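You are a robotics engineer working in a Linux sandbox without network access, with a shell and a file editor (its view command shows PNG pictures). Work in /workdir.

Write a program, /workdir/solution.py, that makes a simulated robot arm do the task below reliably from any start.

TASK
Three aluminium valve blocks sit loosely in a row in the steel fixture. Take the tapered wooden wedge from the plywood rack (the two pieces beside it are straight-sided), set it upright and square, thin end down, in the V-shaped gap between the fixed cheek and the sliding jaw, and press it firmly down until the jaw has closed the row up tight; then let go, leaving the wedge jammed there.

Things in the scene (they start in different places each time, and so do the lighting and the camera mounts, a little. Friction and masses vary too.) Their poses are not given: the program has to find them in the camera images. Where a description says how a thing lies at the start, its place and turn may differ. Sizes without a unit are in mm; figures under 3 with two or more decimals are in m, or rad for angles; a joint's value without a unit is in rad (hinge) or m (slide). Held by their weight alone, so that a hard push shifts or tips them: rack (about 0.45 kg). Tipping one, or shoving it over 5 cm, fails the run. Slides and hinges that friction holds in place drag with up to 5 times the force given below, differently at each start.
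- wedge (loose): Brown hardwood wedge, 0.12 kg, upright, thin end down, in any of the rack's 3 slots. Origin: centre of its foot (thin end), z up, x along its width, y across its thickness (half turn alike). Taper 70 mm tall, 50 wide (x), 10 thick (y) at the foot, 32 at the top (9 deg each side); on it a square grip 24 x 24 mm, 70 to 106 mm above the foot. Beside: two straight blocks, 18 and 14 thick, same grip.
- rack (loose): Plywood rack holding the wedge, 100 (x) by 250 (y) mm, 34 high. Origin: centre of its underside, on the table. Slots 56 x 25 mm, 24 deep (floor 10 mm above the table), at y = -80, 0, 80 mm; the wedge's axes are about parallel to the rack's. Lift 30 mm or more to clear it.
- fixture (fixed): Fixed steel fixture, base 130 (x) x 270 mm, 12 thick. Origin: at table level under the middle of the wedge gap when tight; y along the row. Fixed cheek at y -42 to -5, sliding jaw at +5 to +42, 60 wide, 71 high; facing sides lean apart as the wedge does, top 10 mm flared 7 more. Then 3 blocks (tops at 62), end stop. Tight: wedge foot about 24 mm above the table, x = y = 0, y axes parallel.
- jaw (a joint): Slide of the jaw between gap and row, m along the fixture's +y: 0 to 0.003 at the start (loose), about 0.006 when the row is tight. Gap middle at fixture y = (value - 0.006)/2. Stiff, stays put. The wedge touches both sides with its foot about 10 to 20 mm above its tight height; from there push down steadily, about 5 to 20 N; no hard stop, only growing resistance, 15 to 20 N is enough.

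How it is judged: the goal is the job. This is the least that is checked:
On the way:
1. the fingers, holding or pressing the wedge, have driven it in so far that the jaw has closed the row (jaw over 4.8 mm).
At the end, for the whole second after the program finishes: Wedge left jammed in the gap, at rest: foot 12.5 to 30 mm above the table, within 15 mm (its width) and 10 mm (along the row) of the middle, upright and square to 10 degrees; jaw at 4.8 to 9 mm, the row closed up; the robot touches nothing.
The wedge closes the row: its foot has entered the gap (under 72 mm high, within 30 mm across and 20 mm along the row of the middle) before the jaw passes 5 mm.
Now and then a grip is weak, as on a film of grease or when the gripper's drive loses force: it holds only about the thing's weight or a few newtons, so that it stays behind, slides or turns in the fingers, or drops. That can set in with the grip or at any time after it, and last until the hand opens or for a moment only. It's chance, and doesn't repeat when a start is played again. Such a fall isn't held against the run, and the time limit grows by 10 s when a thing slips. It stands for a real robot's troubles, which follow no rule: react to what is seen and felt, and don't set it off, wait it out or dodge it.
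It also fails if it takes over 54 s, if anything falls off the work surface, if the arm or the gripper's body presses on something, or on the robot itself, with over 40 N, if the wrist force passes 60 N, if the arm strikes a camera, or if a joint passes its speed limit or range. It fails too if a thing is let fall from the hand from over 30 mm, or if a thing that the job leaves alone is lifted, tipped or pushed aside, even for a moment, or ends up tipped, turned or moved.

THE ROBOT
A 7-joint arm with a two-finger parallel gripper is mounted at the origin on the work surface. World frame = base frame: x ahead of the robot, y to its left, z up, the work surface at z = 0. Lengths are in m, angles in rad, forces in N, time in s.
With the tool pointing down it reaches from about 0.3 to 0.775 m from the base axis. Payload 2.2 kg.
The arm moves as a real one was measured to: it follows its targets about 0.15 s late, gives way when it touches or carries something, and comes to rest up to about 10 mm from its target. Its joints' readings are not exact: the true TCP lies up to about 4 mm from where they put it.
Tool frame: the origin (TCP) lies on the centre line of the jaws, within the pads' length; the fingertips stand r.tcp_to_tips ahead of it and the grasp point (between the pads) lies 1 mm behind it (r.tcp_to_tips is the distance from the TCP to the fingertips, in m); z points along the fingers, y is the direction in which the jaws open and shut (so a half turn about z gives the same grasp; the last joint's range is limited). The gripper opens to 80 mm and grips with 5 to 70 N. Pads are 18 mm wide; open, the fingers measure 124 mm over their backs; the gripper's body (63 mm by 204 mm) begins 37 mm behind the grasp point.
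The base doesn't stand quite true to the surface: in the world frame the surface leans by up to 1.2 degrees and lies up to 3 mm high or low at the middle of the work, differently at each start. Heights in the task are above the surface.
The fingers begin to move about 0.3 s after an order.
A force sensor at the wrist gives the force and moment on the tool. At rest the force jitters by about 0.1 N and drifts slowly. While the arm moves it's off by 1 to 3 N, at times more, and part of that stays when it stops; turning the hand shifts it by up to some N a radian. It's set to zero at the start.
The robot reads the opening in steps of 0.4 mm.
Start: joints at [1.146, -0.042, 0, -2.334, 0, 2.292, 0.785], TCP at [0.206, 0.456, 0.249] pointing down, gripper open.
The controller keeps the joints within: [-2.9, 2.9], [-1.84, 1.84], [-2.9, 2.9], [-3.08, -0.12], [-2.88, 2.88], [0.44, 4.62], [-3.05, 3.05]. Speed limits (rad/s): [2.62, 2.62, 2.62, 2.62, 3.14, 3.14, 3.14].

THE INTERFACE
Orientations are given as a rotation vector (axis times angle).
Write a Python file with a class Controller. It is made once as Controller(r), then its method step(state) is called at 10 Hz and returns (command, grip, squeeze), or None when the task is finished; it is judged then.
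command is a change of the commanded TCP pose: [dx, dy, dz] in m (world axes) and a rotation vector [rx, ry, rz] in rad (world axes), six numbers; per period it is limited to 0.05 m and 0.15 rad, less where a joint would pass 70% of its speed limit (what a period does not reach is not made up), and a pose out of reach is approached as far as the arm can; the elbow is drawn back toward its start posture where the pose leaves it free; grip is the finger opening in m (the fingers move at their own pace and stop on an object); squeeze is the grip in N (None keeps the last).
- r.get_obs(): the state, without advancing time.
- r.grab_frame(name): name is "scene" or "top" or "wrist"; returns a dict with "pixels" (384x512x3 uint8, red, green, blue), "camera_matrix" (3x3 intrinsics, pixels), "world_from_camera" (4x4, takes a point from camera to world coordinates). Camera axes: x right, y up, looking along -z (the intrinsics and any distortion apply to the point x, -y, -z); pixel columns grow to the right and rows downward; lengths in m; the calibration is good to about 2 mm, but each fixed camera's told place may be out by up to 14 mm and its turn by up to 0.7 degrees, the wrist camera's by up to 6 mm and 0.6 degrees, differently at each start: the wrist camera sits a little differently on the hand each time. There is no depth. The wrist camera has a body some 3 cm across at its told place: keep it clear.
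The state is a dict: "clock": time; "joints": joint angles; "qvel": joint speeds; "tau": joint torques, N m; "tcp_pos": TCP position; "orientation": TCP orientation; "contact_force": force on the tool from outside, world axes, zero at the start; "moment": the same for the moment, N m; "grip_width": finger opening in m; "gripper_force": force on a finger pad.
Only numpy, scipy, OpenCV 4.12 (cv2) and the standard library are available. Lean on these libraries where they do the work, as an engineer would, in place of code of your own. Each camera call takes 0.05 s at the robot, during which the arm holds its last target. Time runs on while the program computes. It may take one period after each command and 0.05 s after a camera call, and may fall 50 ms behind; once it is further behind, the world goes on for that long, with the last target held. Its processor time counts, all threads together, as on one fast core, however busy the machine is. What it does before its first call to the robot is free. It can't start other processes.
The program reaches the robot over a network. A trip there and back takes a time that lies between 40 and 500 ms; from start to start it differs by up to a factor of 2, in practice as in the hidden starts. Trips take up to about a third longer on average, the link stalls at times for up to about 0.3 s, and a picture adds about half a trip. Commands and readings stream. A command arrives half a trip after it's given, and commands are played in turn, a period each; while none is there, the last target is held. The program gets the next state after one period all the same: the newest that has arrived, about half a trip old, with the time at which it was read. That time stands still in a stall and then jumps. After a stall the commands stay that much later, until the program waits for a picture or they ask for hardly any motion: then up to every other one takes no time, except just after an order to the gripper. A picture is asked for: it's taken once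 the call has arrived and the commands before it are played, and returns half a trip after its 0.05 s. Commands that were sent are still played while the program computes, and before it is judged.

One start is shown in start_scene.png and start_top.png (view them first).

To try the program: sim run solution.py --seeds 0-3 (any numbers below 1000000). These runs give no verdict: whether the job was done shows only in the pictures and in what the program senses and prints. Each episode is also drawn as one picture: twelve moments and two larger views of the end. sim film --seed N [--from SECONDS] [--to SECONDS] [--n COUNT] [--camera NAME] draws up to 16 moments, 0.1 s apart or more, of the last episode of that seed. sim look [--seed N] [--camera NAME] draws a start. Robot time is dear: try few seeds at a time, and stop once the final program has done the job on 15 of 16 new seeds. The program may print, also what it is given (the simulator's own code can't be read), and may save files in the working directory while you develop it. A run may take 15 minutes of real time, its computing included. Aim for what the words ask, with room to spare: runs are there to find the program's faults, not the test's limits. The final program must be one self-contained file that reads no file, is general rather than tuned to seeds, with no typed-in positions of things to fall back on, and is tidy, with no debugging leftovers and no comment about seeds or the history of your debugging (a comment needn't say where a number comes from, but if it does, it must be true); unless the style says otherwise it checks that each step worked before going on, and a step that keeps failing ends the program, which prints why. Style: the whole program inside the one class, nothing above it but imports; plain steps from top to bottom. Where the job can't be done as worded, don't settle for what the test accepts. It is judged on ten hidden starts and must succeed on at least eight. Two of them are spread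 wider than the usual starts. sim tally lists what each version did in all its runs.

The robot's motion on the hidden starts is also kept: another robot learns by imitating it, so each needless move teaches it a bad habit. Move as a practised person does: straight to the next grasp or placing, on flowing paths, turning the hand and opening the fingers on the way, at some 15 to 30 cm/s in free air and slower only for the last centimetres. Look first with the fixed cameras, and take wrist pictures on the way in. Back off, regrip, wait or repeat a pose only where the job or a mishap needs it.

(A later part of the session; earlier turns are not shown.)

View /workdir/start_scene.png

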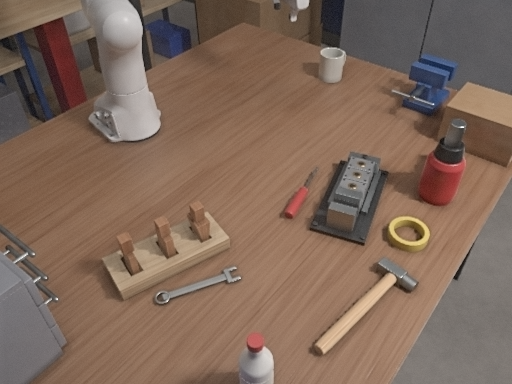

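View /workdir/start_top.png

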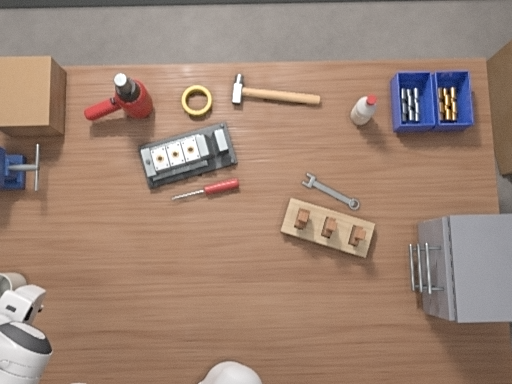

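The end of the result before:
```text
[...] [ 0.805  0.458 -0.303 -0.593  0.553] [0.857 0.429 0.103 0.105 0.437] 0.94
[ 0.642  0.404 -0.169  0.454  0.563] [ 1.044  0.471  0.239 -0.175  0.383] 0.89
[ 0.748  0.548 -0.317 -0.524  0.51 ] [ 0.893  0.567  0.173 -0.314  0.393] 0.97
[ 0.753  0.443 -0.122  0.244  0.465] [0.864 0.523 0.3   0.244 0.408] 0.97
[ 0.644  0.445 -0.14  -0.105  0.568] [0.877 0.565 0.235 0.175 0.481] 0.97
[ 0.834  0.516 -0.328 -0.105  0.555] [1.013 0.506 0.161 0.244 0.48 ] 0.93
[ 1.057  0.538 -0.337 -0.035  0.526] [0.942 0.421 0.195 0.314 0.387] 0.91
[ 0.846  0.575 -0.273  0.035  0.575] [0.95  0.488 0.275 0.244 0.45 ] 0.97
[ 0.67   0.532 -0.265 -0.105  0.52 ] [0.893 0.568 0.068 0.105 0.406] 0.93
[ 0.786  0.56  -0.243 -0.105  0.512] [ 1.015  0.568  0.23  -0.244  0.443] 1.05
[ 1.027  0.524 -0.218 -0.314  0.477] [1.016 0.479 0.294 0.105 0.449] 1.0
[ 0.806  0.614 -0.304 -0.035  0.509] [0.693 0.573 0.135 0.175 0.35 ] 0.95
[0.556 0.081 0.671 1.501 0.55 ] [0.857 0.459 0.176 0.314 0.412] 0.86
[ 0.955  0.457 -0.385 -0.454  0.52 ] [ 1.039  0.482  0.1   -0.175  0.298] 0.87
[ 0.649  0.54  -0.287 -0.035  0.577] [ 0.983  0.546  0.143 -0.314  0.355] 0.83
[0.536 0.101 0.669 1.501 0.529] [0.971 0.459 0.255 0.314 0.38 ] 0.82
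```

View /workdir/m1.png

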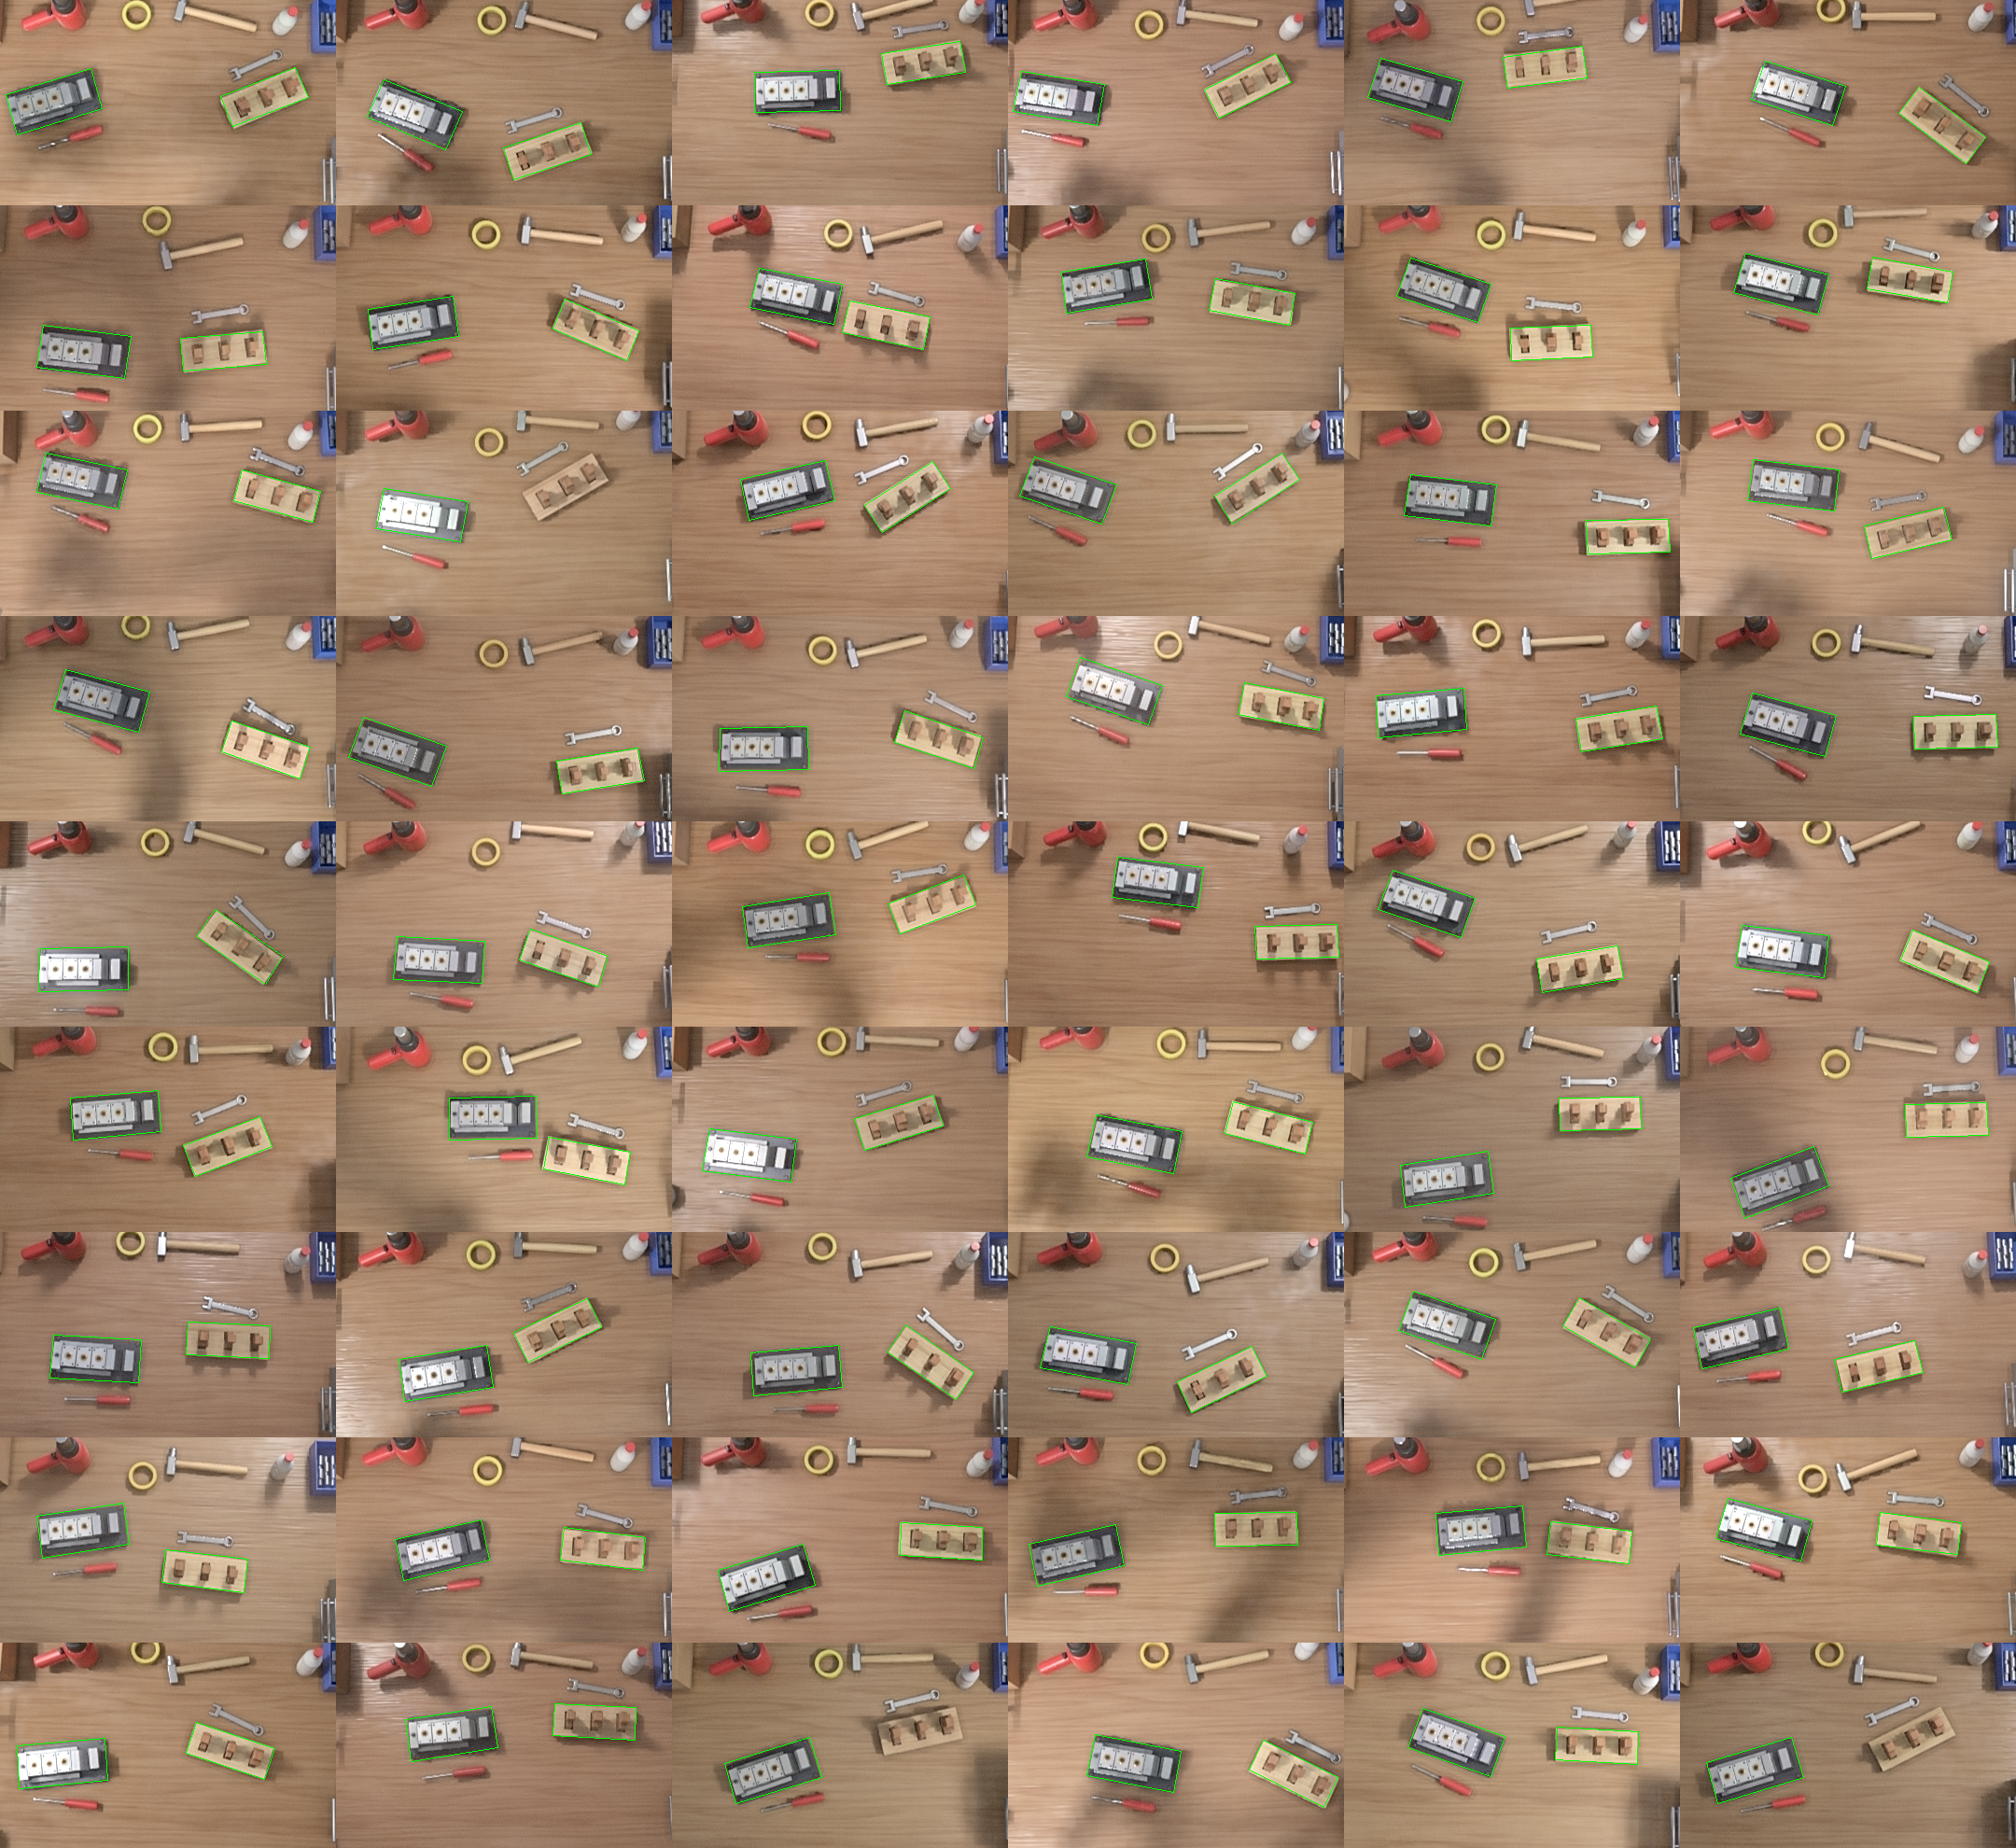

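```bash
cd /workdir; cat > vis.py <<'E'
import cv2
import numpy as np
from scipy.spatial.transform import Rotation as Rot


class V:
    CORNER_PAIRS = [(0, 1), (1, 2), (2, 3), (3, 0), (4, 5), (5, 6), (6, 7), (7, 4), (0, 4), (1, 5), (2, 6), (3, 7)]
    FACES = [(0, 2, 1), (4, 5, 6), (0, 1, 5), (1, 2, 6), (2, 3, 7), (3, 0, 4)]

    @staticmethod
    def pose(position=(0, 0, 0), turn=(0, 0, 0)):
        T = np.eye(4)
        T[:3, :3] = Rot.from_rotvec(turn).as_matrix()
        T[:3, 3] = position
        return T

    @staticmethod
    def apply(T, points):
        return np.asarray(points) @ T[:3, :3].T + T[:3, 3]

    @staticmethod
    def solid(x, y, z, y_top=None):
        """The eight corners (m) of a block given by its ranges in mm; y_top makes it taper."""
        rings = [(y, z[0]), (y_top or y, z[1])]
        return np.array([(x[i], ys[j], h) for ys, h in rings for i, j in ((0, 0), (1, 0), (1, 1), (0, 1))]) / 1000

    def outline(self, solids, spacing, which=range(12)):
        """Points along the edges of solids, each with the edge's direction (N x 6)."""
        rows = []
        for corners in solids:
            for k in which:
                rows.append(self.line(*corners[list(self.CORNER_PAIRS[k])], spacing))
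        return np.vstack(rows)

    @staticmethod
    def line(a, b, spacing):
        length = np.linalg.norm(b - a)
        n = max(1, round(length / spacing))
        return np.hstack([a + np.outer((np.arange(n) + 0.5) / n, b - a), np.tile((b - a) / length, (n, 1))])

    def hidden(self, points, eye, solids):
        """Which points lie behind or inside one of the convex solids, as seen from the eye."""
        hidden = np.zeros(len(points), bool)
        for corners in solids:
            a, b, c = corners[np.array(self.FACES).T]
            normal = np.cross(b - a, c - a)
            normal /= np.linalg.norm(normal, axis=1)[:, None]
            outside = points @ normal.T - np.sum(normal * a, 1) + 0.0002
            rate = (eye - points) @ normal.T + 1e-12
            t = -outside / rate
            hidden |= np.where(rate < 0, t, 0).max(1).clip(0) < np.where(rate > 0, t, 1).min(1).clip(max=1)
        return hidden

    @staticmethod
    def project(view, points):
        T, K = view["world_from_camera"], view["camera_matrix"]
        c = (points - T[:3, 3]) @ T[:3, :3]
        depth = np.maximum(-c[..., 2], 1e-3)
        return np.stack([K[0, 2] + K[0, 0] * c[..., 0] / depth, K[1, 2] - K[1, 1] * c[..., 1] / depth], -1)

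    def prepare(self, frame):
        view = dict(frame)
        log = cv2.log(cv2.GaussianBlur(frame["pixels"].astype(np.float32), (0, 0), 0.7) + 15)
        view["colour"] = cv2.transform(log, np.float32([[0, 1, 0], [1, -1, 0], [0, 1, -1]]))
        weighted = cv2.transform(view["colour"], np.diag(np.float32([1, 4, 2])))
        view["slopes"] = [cv2.Sobel(weighted, -1, *axis, scale=1 / 8) for axis in ((1, 0), (0, 1))]
        return view

    def in_image(self, view, T, edges):
        """Pixels and unit normals of a model's edge points."""
        uv = self.project(view, self.apply(T, edges[:, :3]))
        along = self.project(view, self.apply(T, edges[:, :3] + 1e-4 * edges[:, 3:])) - uv
        along /= np.linalg.norm(along, axis=1)[:, None] + 1e-12
        return uv, along[:, ::-1] * (1, -1)

    def visible(self, view, T, edges, solids, blockers=()):
        eye = view["world_from_camera"][:3, 3]
        points = self.apply(T, edges[:, :3])
        uv = self.project(view, points)
        height, width = view["colour"].shape[:2]
        keep = np.all((uv > 4) & (uv < (width - 5, height - 5)), 1)
        keep &= ~self.hidden(points, eye, [self.apply(T, s) for s in solids] + list(blockers))
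        return edges[keep]

    @staticmethod
    def contrast(view, uv, normal):
        """Colour slope across the edge at pixels uv (N x M x 2), less half of that along it."""
        uv = uv.astype(np.float32)
        du, dv = (cv2.remap(s, uv, None, cv2.INTER_LINEAR) for s in view["slopes"])
        nu, nv = normal.astype(np.float32).T[..., None, None]
        across, along = du * nu + dv * nv, dv * nu - du * nv
        return np.maximum(np.sqrt(np.einsum("nmc,nmc->nm", across, across)) - 0.5 * np.sqrt(np.einsum("nmc,nmc->nm", along, along)), 0)

    def jacobian(self, view, T, edges):
        uv = self.project(view, self.apply(T, edges[:, :3]))
        return np.stack([(self.project(view, self.apply(T @ self.pose(d[:3], d[3:]), edges[:, :3])) - uv) / 1e-4
                         for d in 1e-4 * np.eye(6)], -1)

    def search(self, view, T, edges, reach, step):
        """The best of a grid of poses around T (reach and step: x, y, z, turns about x, y, z)."""
        edges = edges[::len(edges) // 150 + 1]
        axes = [np.arange(-round(r / s), round(r / s) + 1) * s for r, s in zip(reach, step)]
        grid = np.stack(np.meshgrid(*axes), -1).reshape(-1, 6)
        uv, normal = self.in_image(view, T, edges)
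        moved = uv[:, None] + (self.jacobian(view, T, edges) @ grid.T).transpose(0, 2, 1)
        c = self.contrast(view, moved, normal)
        best = grid[(c / (c + 0.05)).mean(0).argmax()]
        return T @ self.pose(best[:3], best[3:])

    def refine(self, view, T, edges, sigma, prior=None, widths=(4, 3, 2, 1.5, 1)):
        """Pull a model's edges onto those in the picture; sigma is how far it may stray from the prior pose."""
        prior = T if prior is None else prior
        for width in widths:
            offsets = np.arange(-2 * width, 2 * width + 0.1, 0.25)
            uv, normal = self.in_image(view, T, edges)
            c = self.contrast(view, uv[:, None] + offsets[:, None] * normal[:, None], normal)
            peak = np.pad((c[:, 1:-1] >= c[:, :-2]) & (c[:, 1:-1] > c[:, 2:]), ((0, 0), (1, 1)))
            merit = peak * c / (c + 0.05) * np.exp(-0.5 * (offsets / width) ** 2)
            shift, weight = offsets[merit.argmax(1)], merit.max(1)
            J = np.einsum("nk,nkd->nd", normal, self.jacobian(view, T, edges))
            off = np.linalg.inv(prior) @ T
            off = np.r_[off[:3, 3], Rot.from_matrix(off[:3, :3]).as_rotvec()]
            stiffness = 1 / np.square(sigma)
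            d = np.zeros(6)
            for _ in range(4):
                w = 0.5 * weight / (1 + (2 * (shift - J @ d) / width) ** 2)
                d = np.linalg.solve(J.T @ (w[:, None] * J) + np.diag(stiffness), J.T @ (w * shift) - stiffness * off)
            T = T @ self.pose(d[:3], d[3:])
        return T

    def support(self, view, T, edges, slack=0.75):
        """How well the picture bears out each edge point, from 0 to 1."""
        uv, normal = self.in_image(view, T, edges)
        c = self.contrast(view, uv[:, None] + np.array([-slack, 0, slack])[:, None] * normal[:, None], normal).max(1)
        return c / (c + 0.05)
E
cat > t3.py <<'E'
import pickle,glob,time
from vis import *
v=V();S=v.solid
def draw(view,items,k=2):
    im=cv2.resize(view['pixels'][...,::-1],None,fx=k,fy=k,interpolation=cv2.INTER_CUBIC)
    for T,e,*c in items:
        for u in v.project(view,v.apply(T,e[:,:3])): cv2.circle(im,tuple(((u+.5)*k-.5).round().astype(int)),1,c[0] if c else (0,255,0),-1)
    return im
if __name__=='__main__':
  base=S((-65,65),(-60,210),(0,12));cheek=S((-30,30),(-42,-18),(12,71))
  o=[];rect=[]
  for F in sorted(glob.glob('data/v_*')):
    log,fr,(fx,rk)=pickle.load(open(F,'rb'))
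    T=v.pose((fx[1],fx[2],0),(0,0,fx[3]))@v.pose((0,-0.075,0))
    view=v.prepare(fr[3][1]);t=time.process_time()
    e=v.visible(view,T,v.outline([base],0.005,range(4,8)),[base,cheek,S((-30,30),(18,210),(12,62))])
    T=v.search(view,T,e,(.03,.03,0,0,0,.06),(.003,.003,1,1,1,.03))
    T=v.refine(view,T,e,(.02,.02,.01,.02,.02,.1));print(time.process_time()-t,T.round(4))
    o.append(draw(view,[(T,e)]))
    X,Y=np.meshgrid(np.arange(80,-80,-.333)/1e3,np.arange(-80,220,.333)/1e3,indexing='ij')
    r=[]
    for z in (.071,.062):
        im=cv2.remap(view['pixels'][...,::-1],v.project(view,v.apply(T,np.dstack([X,Y,X*0+z]))).astype(np.float32),None,cv2.INTER_CUBIC)
        for y in range(-80,220,10): cv2.line(im,((y+80)*3,230),((y+80)*3,250),(0,255,0) if y%50 else (0,0,255));
        for x in range(-80,80,10): cv2.line(im,(230,(80-x)*3),(250,(80-x)*3),(0,255,0));
        r.append(im)
    rect.append(np.hstack(r))
  cv2.imwrite('m1.png',np.hstack(o));cv2.imwrite('m2.png',np.vstack(rect))
E
python3 t3.py
```

View /workdir/m1.png

View /workdir/m2.png

```text
0.128714341 [[ 0.9461  0.3239 -0.0031  0.4797]
 [-0.3239  0.9459 -0.0175  0.1744]
 [-0.0028  0.0175  0.9998  0.0057]
 [ 0.      0.      0.      1.    ]]
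0.07365341500000033 [[ 0.9497 -0.313   0.0131  0.5681]
 [ 0.3131  0.9496 -0.0109  0.2375]
 [-0.0091  0.0145  0.9999 -0.0014]
 [ 0.      0.      0.      1.    ]]
```

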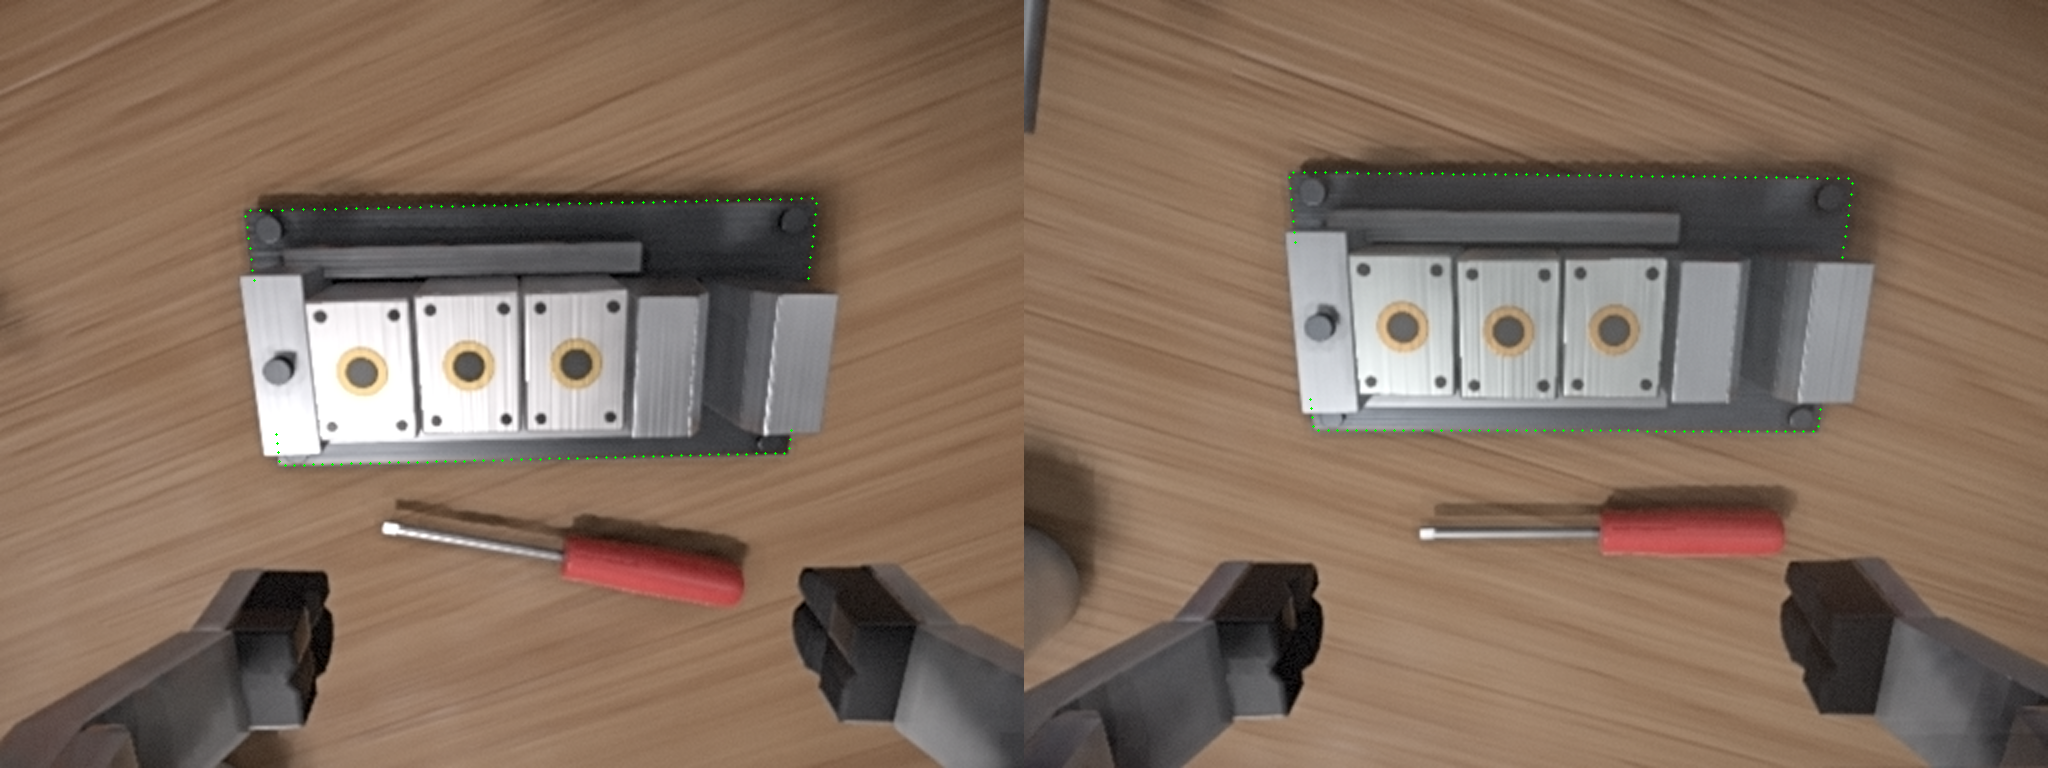

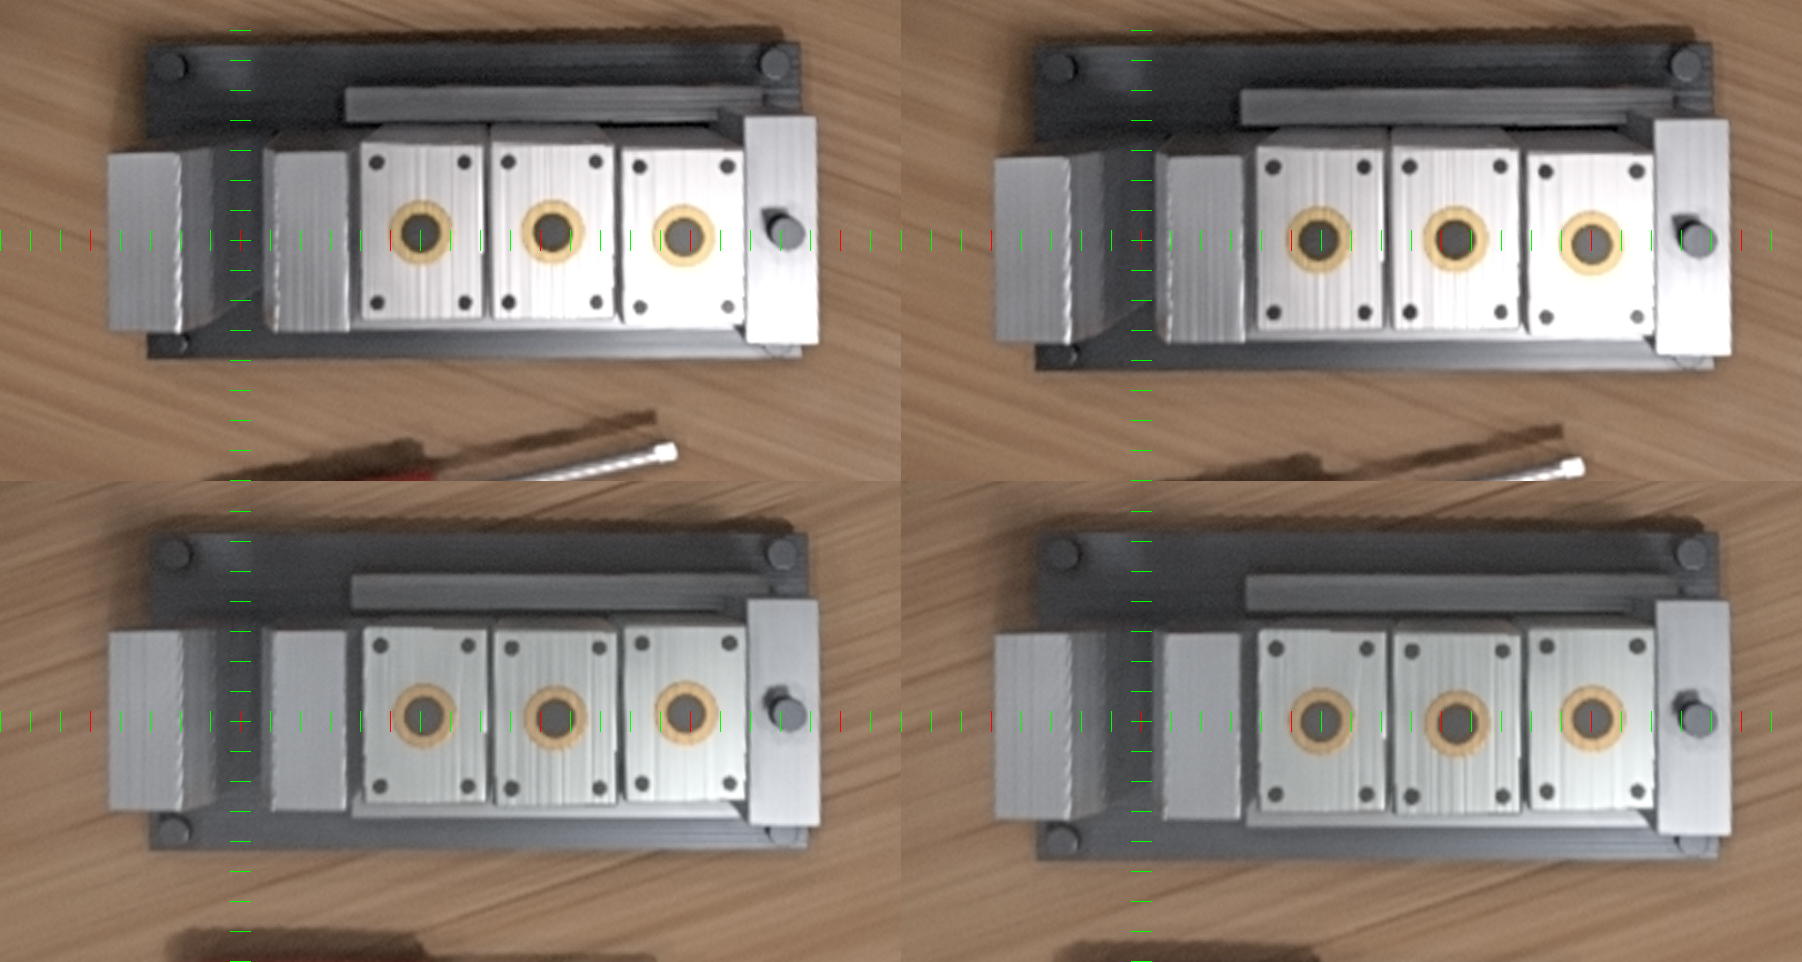

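```bash
cd /workdir; cat > t4.py <<'E'
from t3 import *
np.set_printoptions(precision=1,suppress=True,linewidth=200)
Ds=[pickle.load(open(F,'rb')) for F in sorted(glob.glob('data/s_*'))]
views=[v.prepare(D['wrist']) for D in Ds]
tool=v.pose(Ds[0]['st']['tcp_pos'],Ds[0]['st']['orientation'])
px=np.array([(187,67),(190,93),(185,108),(197,130),(195,165),(185,190),(170,203),(172,217),(157,256)])/2.5+(70,255)-0.3
C=np.linalg.inv(tool)@views[0]['world_from_camera'];K=views[0]['camera_matrix']
t0=np.zeros(3);g=0.04025
def model(P):
    E=[]
    for s in(1,-1):
        Q=np.c_[P[:,0],np.full(len(P),s*g),P[:,1]]
        Q=np.vstack([Q[0]+(0,s*.012,0),Q,Q[-1]+(0,s*.007,0)])
        E+=[v.line(a,b,0.001) for a,b in zip(Q,Q[1:])]
    return np.vstack(E)
for it in range(4):
    d=np.c_[(px[:,0]-K[0,2])/K[0,0],-(px[:,1]-K[1,2])/K[1,1],-np.ones(len(px))]@C[:3,:3].T
    o=C[:3,3]+t0
    P=(o+d*((-g-o[1])/d[:,1])[:,None])[:,[0,2]]
    e=model(P);ts=[];ims=[]
    for view in views:
        T=v.search(view,tool,e,(.007,.007,.007,0,0,0),(.001,.001,.001,1,1,1))
        T=v.refine(view,T,e,(.01,.01,.01,.005,.005,.005),widths=(2,1.5,1))
        D=np.linalg.inv(tool)@T
        ts.append(np.r_[-D[:3,3]*1e3,np.degrees(Rot.from_matrix(D[:3,:3]).as_rotvec()),100*v.support(view,T,e).mean()]);ims.append(draw(view,[(T,e)],2)[510:768,150:960])
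    ts=np.array(ts);print(t0*1e3,ts.mean(0),'\n',P.T*1e3)
    t0=(ts[0,:3]-ts.mean(0)[:3]*(1,0,1))/1e3
print(ts)
cv2.imwrite('m1.png',np.vstack([np.hstack(ims[i:i+2]) for i in range(0,14,2)]))
E
python3 t4.py
```

View /workdir/m1.png

```text
[0. 0. 0.] [ 3.  -0.8 -5.8 -0.  -0.   0.  71.2] 
 [[  9.1   5.4   4.7  -0.7  -4.4  -4.9  -2.8  -4.8  -5.6]
 [  0.2   0.1  -2.    0.7  -1.3  -5.1  -9.5  -9.5 -14.3]]
[ 2.5  3.  -0.7] [ 0.8 -0.9 -1.1 -0.  -0.   0.  83.3] 
 [[ 6.8  2.8  2.  -3.8 -7.9 -8.4 -6.1 -8.3 -9.2]
 [ 6.6  6.4  4.2  7.1  5.   0.8 -3.9 -3.9 -9.2]]
[1.5 3.2 0.3] [-0.5 -0.9  0.2 -0.  -0.   0.  83.4] 
 [[  5.4   1.3   0.6  -5.3  -9.4  -9.9  -7.6  -9.8 -10.7]
 [  8.1   7.9   5.7   8.6   6.5   2.3  -2.4  -2.5  -7.8]]
[1.3 3.2 0.5] [-0.7 -0.9  0.4 -0.  -0.   0.  83.6] 
 [[  5.2   1.2   0.4  -5.4  -9.5 -10.   -7.7  -9.9 -10.8]
 [  8.2   8.1   5.9   8.8   6.6   2.5  -2.3  -2.3  -7.6]]
[[ 0.7  3.2  0.8  0.1 -0.  -0.1 88.1]
 [ 1.6 -2.9  1.6  0.1 -0.  -0.2 84.6]
 [-2.1 -1.2  2.4  0.  -0.  -0.  80.2]
 [-5.2 -2.3 -3.1 -0.1  0.   0.1 82.9]
 [-2.7 -0.9 -4.9  0.1 -0.  -0.2 83.6]
 [ 2.9 -1.3 -0.3 -0.   0.   0.1 80. ]
 [-1.9 -3.1  4.5  0.1 -0.  -0.1 84. ]
 [-0.3  1.5  1.2 -0.2 -0.   0.3 85.7]
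 [-1.6  0.8  1.  -0.  -0.  -0.  83.6]
 [-1.4 -3.2  1.5 -0.   0.   0.1 79.2]
 [ 3.1 -2.2 -1.8 -0.2 -0.   0.2 84.5]
 [-3.8 -0.5  3.6 -0.1 -0.   0.1 84.4]
 [ 2.2  2.7 -3.2  0.  -0.  -0.1 84.6]
 [-1.1 -3.6  2.5 -0.1 -0.   0.1 84.7]]
```

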